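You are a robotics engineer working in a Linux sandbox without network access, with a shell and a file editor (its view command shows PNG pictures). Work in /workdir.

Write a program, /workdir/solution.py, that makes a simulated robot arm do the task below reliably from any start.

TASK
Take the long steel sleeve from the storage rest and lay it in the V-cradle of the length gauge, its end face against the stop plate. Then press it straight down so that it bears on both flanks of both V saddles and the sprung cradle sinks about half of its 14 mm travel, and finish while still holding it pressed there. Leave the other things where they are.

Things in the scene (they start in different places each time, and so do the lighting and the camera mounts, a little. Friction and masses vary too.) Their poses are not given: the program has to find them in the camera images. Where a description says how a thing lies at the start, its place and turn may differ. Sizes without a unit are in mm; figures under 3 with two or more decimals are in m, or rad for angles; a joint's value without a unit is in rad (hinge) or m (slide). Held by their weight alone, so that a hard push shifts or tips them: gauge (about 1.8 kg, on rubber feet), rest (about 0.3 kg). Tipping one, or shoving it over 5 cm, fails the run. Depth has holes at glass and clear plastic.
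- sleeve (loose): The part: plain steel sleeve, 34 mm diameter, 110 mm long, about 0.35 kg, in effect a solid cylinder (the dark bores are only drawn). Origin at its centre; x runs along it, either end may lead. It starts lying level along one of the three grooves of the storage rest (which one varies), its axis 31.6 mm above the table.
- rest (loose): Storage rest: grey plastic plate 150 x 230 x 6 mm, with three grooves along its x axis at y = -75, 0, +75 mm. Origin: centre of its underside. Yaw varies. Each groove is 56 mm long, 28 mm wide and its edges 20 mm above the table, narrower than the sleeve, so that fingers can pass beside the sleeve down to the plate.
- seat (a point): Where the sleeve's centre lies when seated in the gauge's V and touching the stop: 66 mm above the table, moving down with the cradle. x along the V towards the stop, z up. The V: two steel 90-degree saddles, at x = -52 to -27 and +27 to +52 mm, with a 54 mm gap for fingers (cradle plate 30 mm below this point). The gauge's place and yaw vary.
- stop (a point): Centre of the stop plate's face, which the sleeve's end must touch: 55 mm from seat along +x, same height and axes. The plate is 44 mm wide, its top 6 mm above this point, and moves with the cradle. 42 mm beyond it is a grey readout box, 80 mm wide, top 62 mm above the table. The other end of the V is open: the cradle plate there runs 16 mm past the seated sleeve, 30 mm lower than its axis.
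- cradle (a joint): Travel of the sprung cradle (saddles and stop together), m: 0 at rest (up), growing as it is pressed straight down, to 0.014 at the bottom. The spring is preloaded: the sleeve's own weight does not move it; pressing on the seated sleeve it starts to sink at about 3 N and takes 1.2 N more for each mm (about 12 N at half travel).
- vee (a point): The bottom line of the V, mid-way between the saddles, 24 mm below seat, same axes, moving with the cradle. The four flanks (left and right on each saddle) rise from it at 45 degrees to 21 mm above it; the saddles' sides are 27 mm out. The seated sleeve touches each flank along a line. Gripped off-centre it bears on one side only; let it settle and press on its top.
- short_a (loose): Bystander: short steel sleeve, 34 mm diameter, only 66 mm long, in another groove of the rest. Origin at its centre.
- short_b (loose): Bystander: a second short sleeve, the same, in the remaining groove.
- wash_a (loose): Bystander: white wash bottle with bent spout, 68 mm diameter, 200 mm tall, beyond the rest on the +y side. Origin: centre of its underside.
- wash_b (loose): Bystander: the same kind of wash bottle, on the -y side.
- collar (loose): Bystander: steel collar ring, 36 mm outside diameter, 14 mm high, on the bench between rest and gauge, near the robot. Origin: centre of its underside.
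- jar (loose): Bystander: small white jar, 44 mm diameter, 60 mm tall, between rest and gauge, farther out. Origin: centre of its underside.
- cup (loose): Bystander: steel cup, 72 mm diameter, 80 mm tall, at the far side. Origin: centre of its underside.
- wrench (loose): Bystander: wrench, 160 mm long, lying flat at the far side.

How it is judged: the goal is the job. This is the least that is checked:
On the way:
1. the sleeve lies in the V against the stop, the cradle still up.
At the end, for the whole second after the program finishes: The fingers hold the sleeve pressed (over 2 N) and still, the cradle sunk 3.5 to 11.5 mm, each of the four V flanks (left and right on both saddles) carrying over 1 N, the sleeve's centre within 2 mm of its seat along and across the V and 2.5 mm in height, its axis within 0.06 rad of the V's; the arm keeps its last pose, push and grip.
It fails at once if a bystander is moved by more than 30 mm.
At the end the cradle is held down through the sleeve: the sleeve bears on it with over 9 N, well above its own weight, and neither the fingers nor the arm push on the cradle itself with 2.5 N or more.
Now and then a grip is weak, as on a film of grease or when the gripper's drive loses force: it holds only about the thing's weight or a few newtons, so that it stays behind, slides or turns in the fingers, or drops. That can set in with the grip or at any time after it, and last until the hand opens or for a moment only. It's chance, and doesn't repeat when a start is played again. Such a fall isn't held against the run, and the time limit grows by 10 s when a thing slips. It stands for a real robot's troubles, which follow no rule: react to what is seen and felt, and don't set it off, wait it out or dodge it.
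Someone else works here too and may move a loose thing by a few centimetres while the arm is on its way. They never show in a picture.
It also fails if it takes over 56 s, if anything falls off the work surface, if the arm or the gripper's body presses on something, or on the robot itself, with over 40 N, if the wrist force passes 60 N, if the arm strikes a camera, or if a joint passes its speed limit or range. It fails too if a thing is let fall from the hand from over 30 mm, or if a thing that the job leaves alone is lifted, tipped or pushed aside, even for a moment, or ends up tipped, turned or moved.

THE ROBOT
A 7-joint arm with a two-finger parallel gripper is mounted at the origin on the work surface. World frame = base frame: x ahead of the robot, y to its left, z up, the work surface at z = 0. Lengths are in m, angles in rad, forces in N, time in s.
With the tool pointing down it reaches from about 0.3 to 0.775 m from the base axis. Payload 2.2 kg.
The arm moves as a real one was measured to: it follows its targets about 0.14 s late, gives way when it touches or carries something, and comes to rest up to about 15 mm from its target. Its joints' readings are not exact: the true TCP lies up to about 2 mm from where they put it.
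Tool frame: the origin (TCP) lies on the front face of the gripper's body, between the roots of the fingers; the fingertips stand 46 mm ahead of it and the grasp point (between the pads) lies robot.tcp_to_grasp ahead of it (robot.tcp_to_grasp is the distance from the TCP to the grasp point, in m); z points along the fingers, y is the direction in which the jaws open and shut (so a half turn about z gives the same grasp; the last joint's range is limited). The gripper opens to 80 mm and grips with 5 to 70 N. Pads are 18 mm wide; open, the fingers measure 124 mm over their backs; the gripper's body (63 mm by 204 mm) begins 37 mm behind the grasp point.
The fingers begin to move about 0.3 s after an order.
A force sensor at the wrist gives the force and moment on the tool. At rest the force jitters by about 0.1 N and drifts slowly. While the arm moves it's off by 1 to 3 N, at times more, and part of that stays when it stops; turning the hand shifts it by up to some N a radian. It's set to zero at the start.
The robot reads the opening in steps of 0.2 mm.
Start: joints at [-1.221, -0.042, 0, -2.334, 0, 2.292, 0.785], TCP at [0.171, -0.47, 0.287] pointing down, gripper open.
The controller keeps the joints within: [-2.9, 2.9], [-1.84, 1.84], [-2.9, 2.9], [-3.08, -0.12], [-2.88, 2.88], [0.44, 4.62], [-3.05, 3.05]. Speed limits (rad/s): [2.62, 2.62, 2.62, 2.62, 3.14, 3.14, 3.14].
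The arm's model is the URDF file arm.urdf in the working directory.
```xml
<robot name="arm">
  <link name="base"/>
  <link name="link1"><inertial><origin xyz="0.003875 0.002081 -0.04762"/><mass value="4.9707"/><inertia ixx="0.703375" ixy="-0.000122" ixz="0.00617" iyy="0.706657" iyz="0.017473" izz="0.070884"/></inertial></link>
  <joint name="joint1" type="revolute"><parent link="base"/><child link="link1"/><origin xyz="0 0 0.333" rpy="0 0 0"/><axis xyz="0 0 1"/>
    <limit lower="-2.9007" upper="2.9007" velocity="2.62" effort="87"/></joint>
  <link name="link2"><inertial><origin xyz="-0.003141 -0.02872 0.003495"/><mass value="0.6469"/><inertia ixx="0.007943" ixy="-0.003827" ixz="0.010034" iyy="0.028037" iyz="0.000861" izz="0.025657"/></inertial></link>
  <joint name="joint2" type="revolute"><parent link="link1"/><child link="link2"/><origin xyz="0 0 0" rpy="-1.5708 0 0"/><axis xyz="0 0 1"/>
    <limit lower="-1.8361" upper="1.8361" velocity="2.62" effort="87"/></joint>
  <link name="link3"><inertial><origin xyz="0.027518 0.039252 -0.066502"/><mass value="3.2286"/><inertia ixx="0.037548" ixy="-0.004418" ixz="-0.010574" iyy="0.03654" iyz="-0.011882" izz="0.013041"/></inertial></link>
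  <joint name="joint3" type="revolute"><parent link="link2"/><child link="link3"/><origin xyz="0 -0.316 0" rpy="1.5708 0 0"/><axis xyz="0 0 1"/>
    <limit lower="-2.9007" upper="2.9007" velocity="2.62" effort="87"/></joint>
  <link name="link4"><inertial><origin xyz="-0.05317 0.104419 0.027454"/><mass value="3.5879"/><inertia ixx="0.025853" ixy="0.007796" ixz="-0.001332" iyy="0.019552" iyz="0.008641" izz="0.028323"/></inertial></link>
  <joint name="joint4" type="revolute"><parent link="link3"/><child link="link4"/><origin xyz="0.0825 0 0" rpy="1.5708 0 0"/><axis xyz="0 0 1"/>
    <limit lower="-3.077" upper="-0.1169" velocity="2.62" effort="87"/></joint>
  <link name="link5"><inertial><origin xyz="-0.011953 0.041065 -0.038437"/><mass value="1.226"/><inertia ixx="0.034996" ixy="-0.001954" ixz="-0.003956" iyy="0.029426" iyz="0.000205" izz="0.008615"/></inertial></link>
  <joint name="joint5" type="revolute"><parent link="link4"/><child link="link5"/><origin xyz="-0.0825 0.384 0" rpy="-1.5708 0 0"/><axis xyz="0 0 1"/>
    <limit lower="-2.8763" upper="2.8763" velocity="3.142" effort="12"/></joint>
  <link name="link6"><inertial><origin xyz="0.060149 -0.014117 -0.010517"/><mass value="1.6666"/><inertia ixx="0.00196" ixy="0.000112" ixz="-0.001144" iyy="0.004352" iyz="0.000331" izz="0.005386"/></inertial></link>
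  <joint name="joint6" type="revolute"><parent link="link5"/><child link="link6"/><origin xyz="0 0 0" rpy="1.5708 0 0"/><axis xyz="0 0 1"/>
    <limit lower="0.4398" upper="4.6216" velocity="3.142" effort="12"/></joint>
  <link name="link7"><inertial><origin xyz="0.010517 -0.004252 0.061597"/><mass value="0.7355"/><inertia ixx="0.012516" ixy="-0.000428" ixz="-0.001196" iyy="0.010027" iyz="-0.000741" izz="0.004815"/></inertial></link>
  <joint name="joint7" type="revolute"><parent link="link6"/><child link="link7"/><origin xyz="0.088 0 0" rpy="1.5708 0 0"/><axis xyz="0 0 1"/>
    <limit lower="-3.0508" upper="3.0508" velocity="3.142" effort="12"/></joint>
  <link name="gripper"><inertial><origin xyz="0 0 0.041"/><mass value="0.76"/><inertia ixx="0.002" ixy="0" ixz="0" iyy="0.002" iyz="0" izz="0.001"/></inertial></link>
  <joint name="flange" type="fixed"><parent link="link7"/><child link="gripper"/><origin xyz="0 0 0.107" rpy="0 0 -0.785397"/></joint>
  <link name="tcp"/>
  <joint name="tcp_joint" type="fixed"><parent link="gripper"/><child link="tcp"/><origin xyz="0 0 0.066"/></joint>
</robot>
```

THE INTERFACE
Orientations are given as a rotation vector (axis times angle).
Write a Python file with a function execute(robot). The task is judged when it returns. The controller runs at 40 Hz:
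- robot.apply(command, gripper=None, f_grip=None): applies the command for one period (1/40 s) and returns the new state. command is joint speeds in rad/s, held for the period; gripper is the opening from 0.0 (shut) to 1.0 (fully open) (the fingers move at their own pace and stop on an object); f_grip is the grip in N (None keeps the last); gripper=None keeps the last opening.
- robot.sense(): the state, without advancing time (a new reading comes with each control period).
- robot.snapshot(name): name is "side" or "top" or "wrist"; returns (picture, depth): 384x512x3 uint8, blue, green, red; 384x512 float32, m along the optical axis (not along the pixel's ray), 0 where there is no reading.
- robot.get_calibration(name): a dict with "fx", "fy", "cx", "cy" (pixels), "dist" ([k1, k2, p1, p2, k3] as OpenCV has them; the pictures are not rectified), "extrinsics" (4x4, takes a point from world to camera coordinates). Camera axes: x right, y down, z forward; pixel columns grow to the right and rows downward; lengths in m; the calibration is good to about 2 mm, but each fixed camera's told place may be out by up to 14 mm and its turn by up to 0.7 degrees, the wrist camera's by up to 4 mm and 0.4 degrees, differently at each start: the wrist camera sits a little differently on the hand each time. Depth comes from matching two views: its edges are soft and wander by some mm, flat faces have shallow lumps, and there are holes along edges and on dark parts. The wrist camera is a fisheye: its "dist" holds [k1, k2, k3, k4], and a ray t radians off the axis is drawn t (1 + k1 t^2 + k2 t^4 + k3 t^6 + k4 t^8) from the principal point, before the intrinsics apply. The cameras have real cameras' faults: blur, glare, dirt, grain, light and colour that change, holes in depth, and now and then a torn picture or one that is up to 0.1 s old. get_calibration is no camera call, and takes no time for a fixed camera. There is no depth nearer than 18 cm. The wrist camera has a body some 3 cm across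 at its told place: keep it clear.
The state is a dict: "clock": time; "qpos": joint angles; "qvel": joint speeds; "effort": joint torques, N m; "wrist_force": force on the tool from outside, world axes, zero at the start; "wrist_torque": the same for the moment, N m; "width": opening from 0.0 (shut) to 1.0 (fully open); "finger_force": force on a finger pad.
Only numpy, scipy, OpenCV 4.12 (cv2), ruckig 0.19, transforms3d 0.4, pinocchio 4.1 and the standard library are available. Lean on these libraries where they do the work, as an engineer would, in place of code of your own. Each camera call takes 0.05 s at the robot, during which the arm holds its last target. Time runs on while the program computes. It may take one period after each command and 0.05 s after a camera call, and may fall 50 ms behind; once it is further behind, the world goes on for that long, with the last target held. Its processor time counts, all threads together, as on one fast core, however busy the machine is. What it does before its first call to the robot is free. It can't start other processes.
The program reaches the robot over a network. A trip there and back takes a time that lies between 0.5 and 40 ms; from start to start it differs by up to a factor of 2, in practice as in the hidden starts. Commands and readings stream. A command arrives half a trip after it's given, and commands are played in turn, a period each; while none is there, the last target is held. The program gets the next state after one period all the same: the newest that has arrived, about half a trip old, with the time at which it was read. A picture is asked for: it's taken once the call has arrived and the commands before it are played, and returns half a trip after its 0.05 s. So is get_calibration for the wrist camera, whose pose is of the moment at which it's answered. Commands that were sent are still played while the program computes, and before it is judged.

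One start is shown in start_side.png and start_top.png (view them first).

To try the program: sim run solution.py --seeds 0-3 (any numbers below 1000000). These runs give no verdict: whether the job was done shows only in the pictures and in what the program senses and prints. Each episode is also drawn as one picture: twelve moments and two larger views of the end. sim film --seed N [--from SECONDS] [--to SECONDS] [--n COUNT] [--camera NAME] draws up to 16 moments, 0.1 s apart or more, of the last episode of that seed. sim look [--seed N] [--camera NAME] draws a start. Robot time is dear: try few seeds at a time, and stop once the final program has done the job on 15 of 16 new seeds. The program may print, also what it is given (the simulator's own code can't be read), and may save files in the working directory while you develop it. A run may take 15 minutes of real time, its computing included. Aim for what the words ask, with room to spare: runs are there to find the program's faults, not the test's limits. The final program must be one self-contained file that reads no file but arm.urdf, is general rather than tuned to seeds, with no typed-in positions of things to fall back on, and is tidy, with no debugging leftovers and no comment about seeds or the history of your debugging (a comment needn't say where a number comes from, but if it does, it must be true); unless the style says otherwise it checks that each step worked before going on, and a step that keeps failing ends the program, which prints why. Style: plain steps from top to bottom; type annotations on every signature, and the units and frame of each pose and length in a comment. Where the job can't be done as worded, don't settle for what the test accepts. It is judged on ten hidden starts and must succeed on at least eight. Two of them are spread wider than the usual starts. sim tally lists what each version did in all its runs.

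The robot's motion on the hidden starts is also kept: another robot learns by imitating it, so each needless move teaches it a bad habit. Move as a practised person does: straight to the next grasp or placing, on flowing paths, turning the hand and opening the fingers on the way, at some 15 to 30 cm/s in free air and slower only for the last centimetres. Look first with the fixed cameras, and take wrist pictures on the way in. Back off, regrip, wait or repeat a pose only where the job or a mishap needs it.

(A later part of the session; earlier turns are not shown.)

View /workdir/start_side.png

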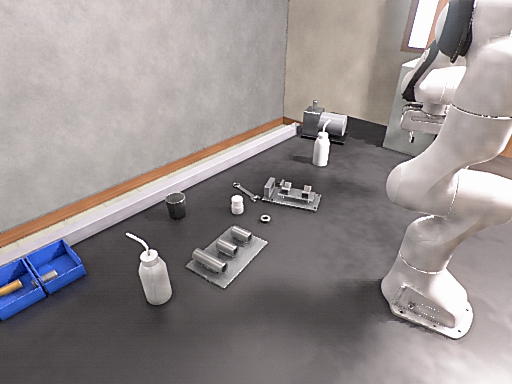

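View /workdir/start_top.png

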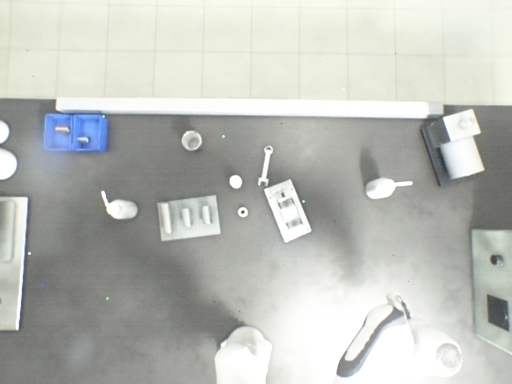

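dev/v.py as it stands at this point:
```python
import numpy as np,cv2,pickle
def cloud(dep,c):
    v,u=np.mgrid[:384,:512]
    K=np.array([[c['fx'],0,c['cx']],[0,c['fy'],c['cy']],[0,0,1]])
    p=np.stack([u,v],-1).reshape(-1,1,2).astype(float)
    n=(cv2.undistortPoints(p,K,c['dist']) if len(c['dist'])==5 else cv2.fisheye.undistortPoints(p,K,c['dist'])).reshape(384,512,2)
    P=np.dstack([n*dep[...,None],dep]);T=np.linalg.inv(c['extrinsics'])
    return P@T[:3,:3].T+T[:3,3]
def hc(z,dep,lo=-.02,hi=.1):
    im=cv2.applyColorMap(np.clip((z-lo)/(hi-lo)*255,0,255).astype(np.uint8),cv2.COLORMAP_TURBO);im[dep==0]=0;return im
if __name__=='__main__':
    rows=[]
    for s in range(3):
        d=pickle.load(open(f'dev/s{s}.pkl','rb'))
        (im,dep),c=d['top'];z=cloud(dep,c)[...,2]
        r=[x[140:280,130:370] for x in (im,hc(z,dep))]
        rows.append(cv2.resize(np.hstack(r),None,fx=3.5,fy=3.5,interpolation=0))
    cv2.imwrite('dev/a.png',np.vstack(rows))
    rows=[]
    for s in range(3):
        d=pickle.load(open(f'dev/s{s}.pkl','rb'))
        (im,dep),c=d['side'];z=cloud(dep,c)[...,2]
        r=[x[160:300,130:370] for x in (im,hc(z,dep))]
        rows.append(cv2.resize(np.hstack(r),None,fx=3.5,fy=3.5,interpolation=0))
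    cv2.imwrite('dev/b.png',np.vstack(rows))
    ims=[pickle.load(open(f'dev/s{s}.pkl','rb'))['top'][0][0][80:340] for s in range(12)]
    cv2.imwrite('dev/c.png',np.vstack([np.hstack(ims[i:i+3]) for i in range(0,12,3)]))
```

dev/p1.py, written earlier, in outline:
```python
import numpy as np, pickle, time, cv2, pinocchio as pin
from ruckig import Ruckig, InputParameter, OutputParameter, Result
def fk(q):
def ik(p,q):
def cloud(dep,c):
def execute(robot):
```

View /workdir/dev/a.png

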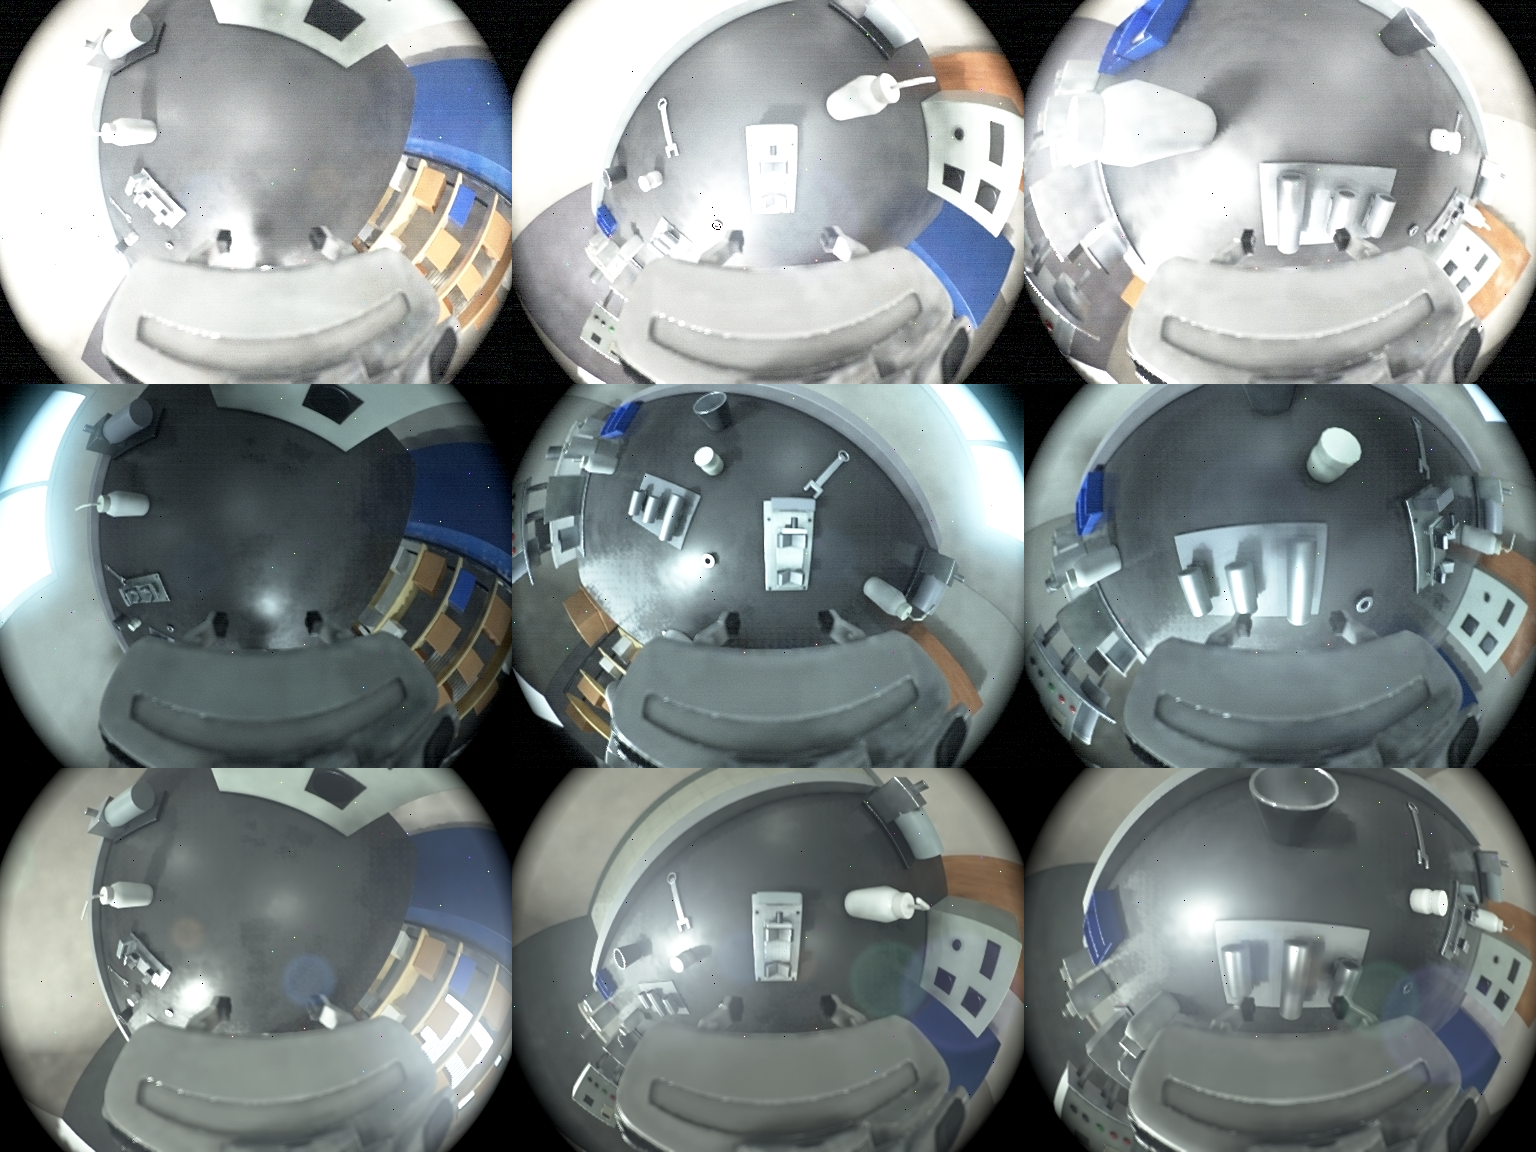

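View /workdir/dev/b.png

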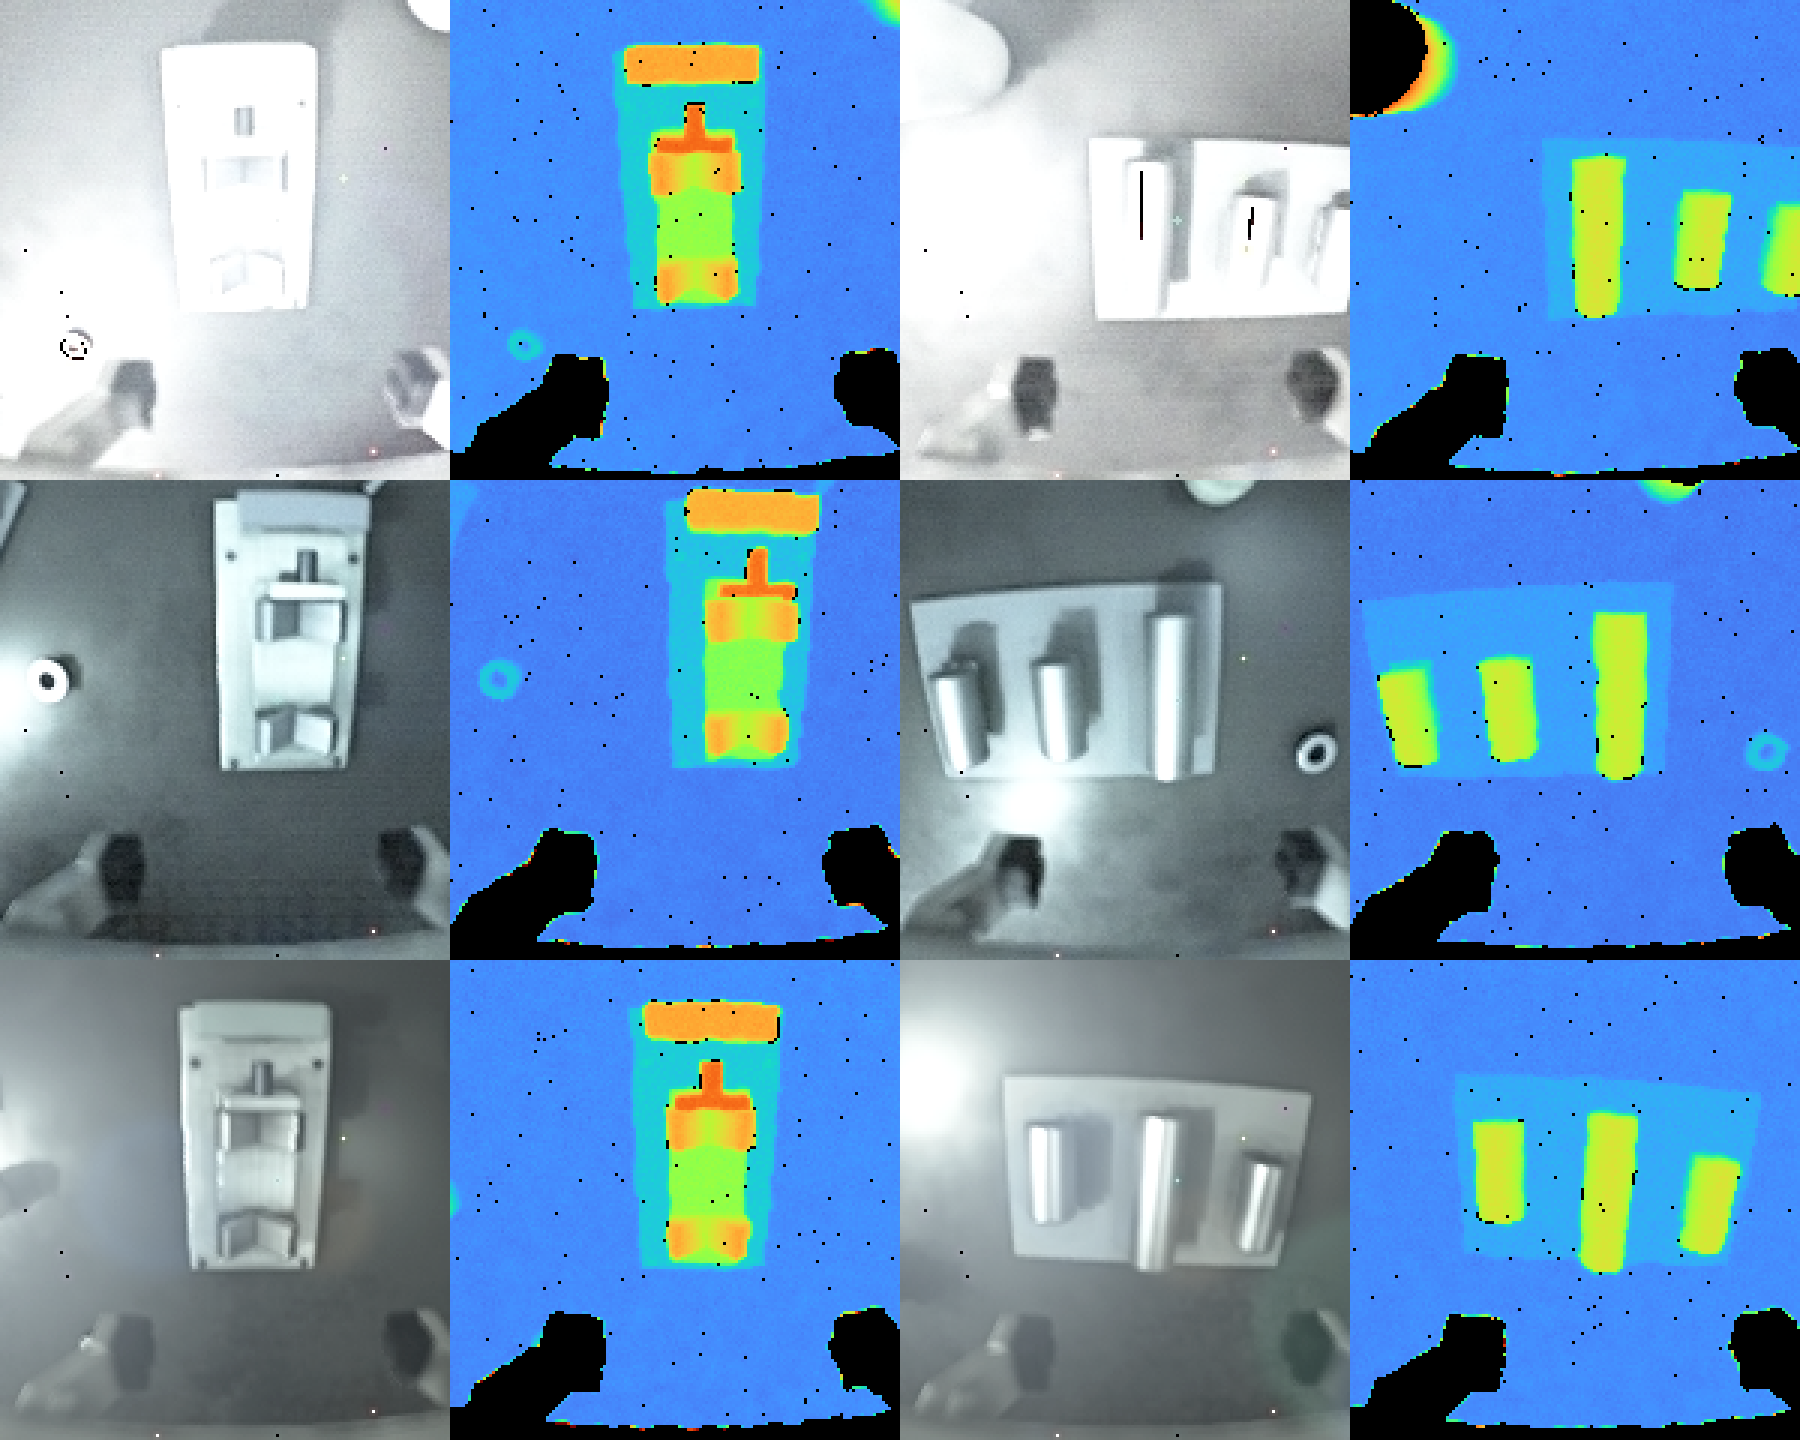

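```bash
cd /workdir; cat > dev/id.py <<'E'
import sys;sys.path.insert(0,'dev')
from v import *;from p1 import fk,pin,M,D,F
np.set_printoptions(precision=3,suppress=True,linewidth=170)
for s in range(3):
  d=pickle.load(open(f'dev/w{s}.pkl','rb'));L=d['log']
  qd=np.array([l[1] for l in L]);q=np.array([l[2]['qpos'] for l in L]);v=np.array([l[2]['qvel'] for l in L]);t=np.array([l[2]['clock'] for l in L]);e=np.array([l[2]['effort'] for l in L])
  print(t[:5],np.unique(np.diff(t).round(3),return_counts=True))
  g=np.array([pin.rnea(M,D,a,b,np.zeros(7)).copy() for a,b in zip(q,v)]);J=[pin.computeFrameJacobian(M,D,a,M.getFrameId('gripper'),pin.LOCAL_WORLD_ALIGNED).copy() for a in q]
  n=np.arange(len(q));res=[]
  for dl in np.arange(0,4,.25):
    qq=np.array([np.interp(n-dl,n,qd[:,j]) for j in range(7)]).T;er=qq-q
    A=np.vstack([np.hstack([np.diag(er[i]),J[i].T*(J[i]@er[i]),-np.diag(v[i]),-J[i].T*(J[i]@v[i]),np.eye(7)]) for i in n])
    x,r,*_=np.linalg.lstsq(A,(e-g).ravel());res.append((np.std(A@x-(e-g).ravel()),dl,x))
  r,dl,x=min(res,key=lambda a:a[0]);print(r,dl,'\nKq',x[:7],'Kx',x[7:13],'\nDq',x[13:20],'Dx',x[20:26],x[26:])
  a=np.gradient(v,axis=0)*40;fr=e-np.array([pin.rnea(M,D,*z).copy() for z in zip(q,v,a)])
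  for j in (0,1,2,3,5,6):
    m=abs(v[:,j])>.008
    if m.sum()>5:print(j,np.linalg.lstsq(np.c_[np.sign(v[m,j]),v[m,j],a[m,j],np.ones(m.sum())],fr[m,j])[0],abs(fr[~m,j]).max())
  print('noise',np.diff(q[:,4]).std(),v[:,4].std(), np.array([l[2]['wrist_torque'] for l in L[-150:]]).std(0),np.array([l[2]['wrist_force'] for l in L[-150:]]).std(0))
ims=[]
for s in range(3):
  d=pickle.load(open(f'dev/w{s}.pkl','rb'));(im,dep),q,c=d['pics'][1];P=cloud(dep,c)[dep>0];g=d['g']
  P=P[np.linalg.norm(P[:,:2]-g[:2],axis=1)<.17];t=P[abs(P[:,2])<.007];k=np.linalg.lstsq(np.c_[t[:,:2]-g[:2],np.ones(len(t))],t[:,2])[0];print(k*1e3);P[:,2]-=np.c_[P[:,:2]-g[:2],np.ones(len(P))]@k
  print(P[abs(P[:,2])<.004][:,2].std()*1e3)
  cs,sn=np.cos(g[2]),np.sin(g[2]);u=(P[:,:2]-g[:2])@np.array([[cs,-sn],[sn,cs]])
  im=np.zeros((1200,600,3),np.uint8);col=hc(P[:,2][None],np.ones((1,len(P))),0,.08)[0]
  for i in range(0,1200,40):cv2.line(im,(0,i),(600,i),(70,70,70));cv2.line(im,(i+20,0),(i+20,1200),(70,70,70))
  for i in np.argsort(P[:,2]):cv2.circle(im,(int(300-u[i,1]*4000),int(600-u[i,0]*4000)),3,col[i].tolist(),-1)
  ims.append(im);print(np.histogram(P[:,2]*1e3,np.arange(5.5,80))[0])
cv2.imwrite('dev/a.png',np.hstack(ims))
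E
python3 dev/id.py
```

View /workdir/dev/a.png

View /workdir/pics/film_17_0.png

```text
[0.125 0.15  0.175 0.2   0.225] (array([0.025, 0.075, 0.083]), array([521,   4,   2]))
0.06039268376078465 0.75 
Kq [ 39.864  28.935  50.131  23.666 531.196  24.504   8.91 ] Kx [372.342 396.173 389.936  13.881  15.662  14.933] 
Dq [ 5.266  5.715 -0.852  5.158 -2.142  2.289  0.83 ] Dx [34.515 37.291 37.047  1.325  2.101  2.091] [-0.026 -0.145 -0.064  0.086  0.008 -0.011 -0.088]
0 [ 0.642 -0.399  0.053  0.219] 0.9746123974773329
1 [ 1.417  0.018  0.272 -1.353] 3.199926267272147
2 [ 0.325 -0.159 -0.07  -0.167] 1.123044296891656
3 [0.841 0.196 0.127 0.503] 1.5663251418400392
5 [0.479 0.043 0.06  0.055] 0.6255037062683337
6 [ 0.404 -0.089  0.036  0.011] 0.4813251364936064
noise 1.8140805386451427e-06 0.0010058997961980276 [0.011 0.011 0.01 ] [0.289 0.329 0.273]
[0.125 0.15  0.175 0.2   0.225] (array([0.025, 0.075, 0.083]), array([490,   4,   2]))
0.0502669797790626 0.75 
Kq [    38.158     29.252     52.683     24.404 -10114.454     24.559     10.632] Kx [362.516 388.989 386.876  14.968  16.069  14.42 ] 
Dq [ 5.053  5.783  1.356  5.405 -3.544  2.275  1.044] Dx [32.882 36.015 36.817  1.458  2.165  2.038] [-0.018 -0.141 -0.033  0.077 -0.134 -0.013 -0.081]
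0 [ 0.702 -0.282  0.1    0.026] 0.8325275002153559
1 [ 1.399  0.103  0.26  -1.326] 3.044356124210882
2 [ 0.401  2.946  0.22  -0.303] 0.9922796717377815
3 [0.741 0.597 0.151 0.452] 1.4262637963545082
5 [0.473 0.06  0.058 0.032] 0.5736451965759546
6 [ 0.38  -0.035  0.032  0.006] 0.4667356991030981
noise 1.7852229400067962e-06 0.0010381690421830776 [0.01 0.01 0.01] [0.287 0.269 0.319]
[0.192 0.217 0.242 0.267 0.292] (array([0.025, 0.075, 0.083]), array([517,   4,   2]))
0.05449680310209833 0.75 
Kq [ 39.039  29.42   47.657  25.014 401.16   24.112   9.426] Kx [354.474 397.526 388.783  12.121  15.916  15.416] 
Dq [ 5.113  5.916 -3.816  5.28  -4.602  2.245  0.96 ] Dx [32.904 37.664 36.593  1.493  2.375  2.139] [-0.021 -0.176 -0.079  0.097  0.013 -0.008 -0.074]
0 [ 0.658 -0.453  0.047  0.175] 0.8091126039454166
1 [ 1.428 -0.001  0.279 -1.466] 3.1356393129350195
2 [ 0.435  1.654 -0.593 -0.296] 1.0741028954399563
3 [0.847 0.073 0.146 0.537] 1.5749620478407884
5 [0.476 0.055 0.06  0.057] 0.6063343542722994
6 [ 0.399 -0.055  0.037  0.011] 0.48060175254826
noise 1.8756885533466543e-06 0.001005407190125314 [0.01  0.011 0.01 ] [0.215 0.292 0.269]
[3.217 6.114 1.314]
0.8205671724822117
[ 21  15  12  37  60 202 622 524 137  66  33  33  24  11   8  15  16   8   8  11  14   9   4   5   6   7   9   8  20  89 207 214  35  20  12  14  15  27  38  40  31  33
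  26  47  31  32  40  46  34  47  43  57  56  59  67 143 260 151  26  12   4   4  12   9  16  30  63  32   0   1   0   0   0   0]
[ 0.622  0.571 -0.59 ]
0.8294218297922704
[ 36  40  37  25  70 277 649 509 159  48  27  27  20  18  15   7  13  17  13  10   4  11   8  10   9   6   9  13  27  95 264 210  45  28  27  22  19  30  48  32  41  30
  34  28  42  42  47  32  48  37  52  55  60  72  66 126 247 177  42   9   9   7  11  10  20  22  43  34   6   0   0   0   0   0]
[ 0.474 -2.395  1.699]
0.8279211981161445
[ 16  27  25  27  49 288 707 449 124  57  29  20  17  12  13   7   4   7   6   6  10   6   9  10  15   8  16  13  27 138 282 120  30  14   8  11  22  31  38  21  34  39
  40  32  31  34  32  52  42  44  54  45  53  65  81 170 265  80  15   9  10   9  11  10  26  51  52   8   0   0   0   0   0   0]
```

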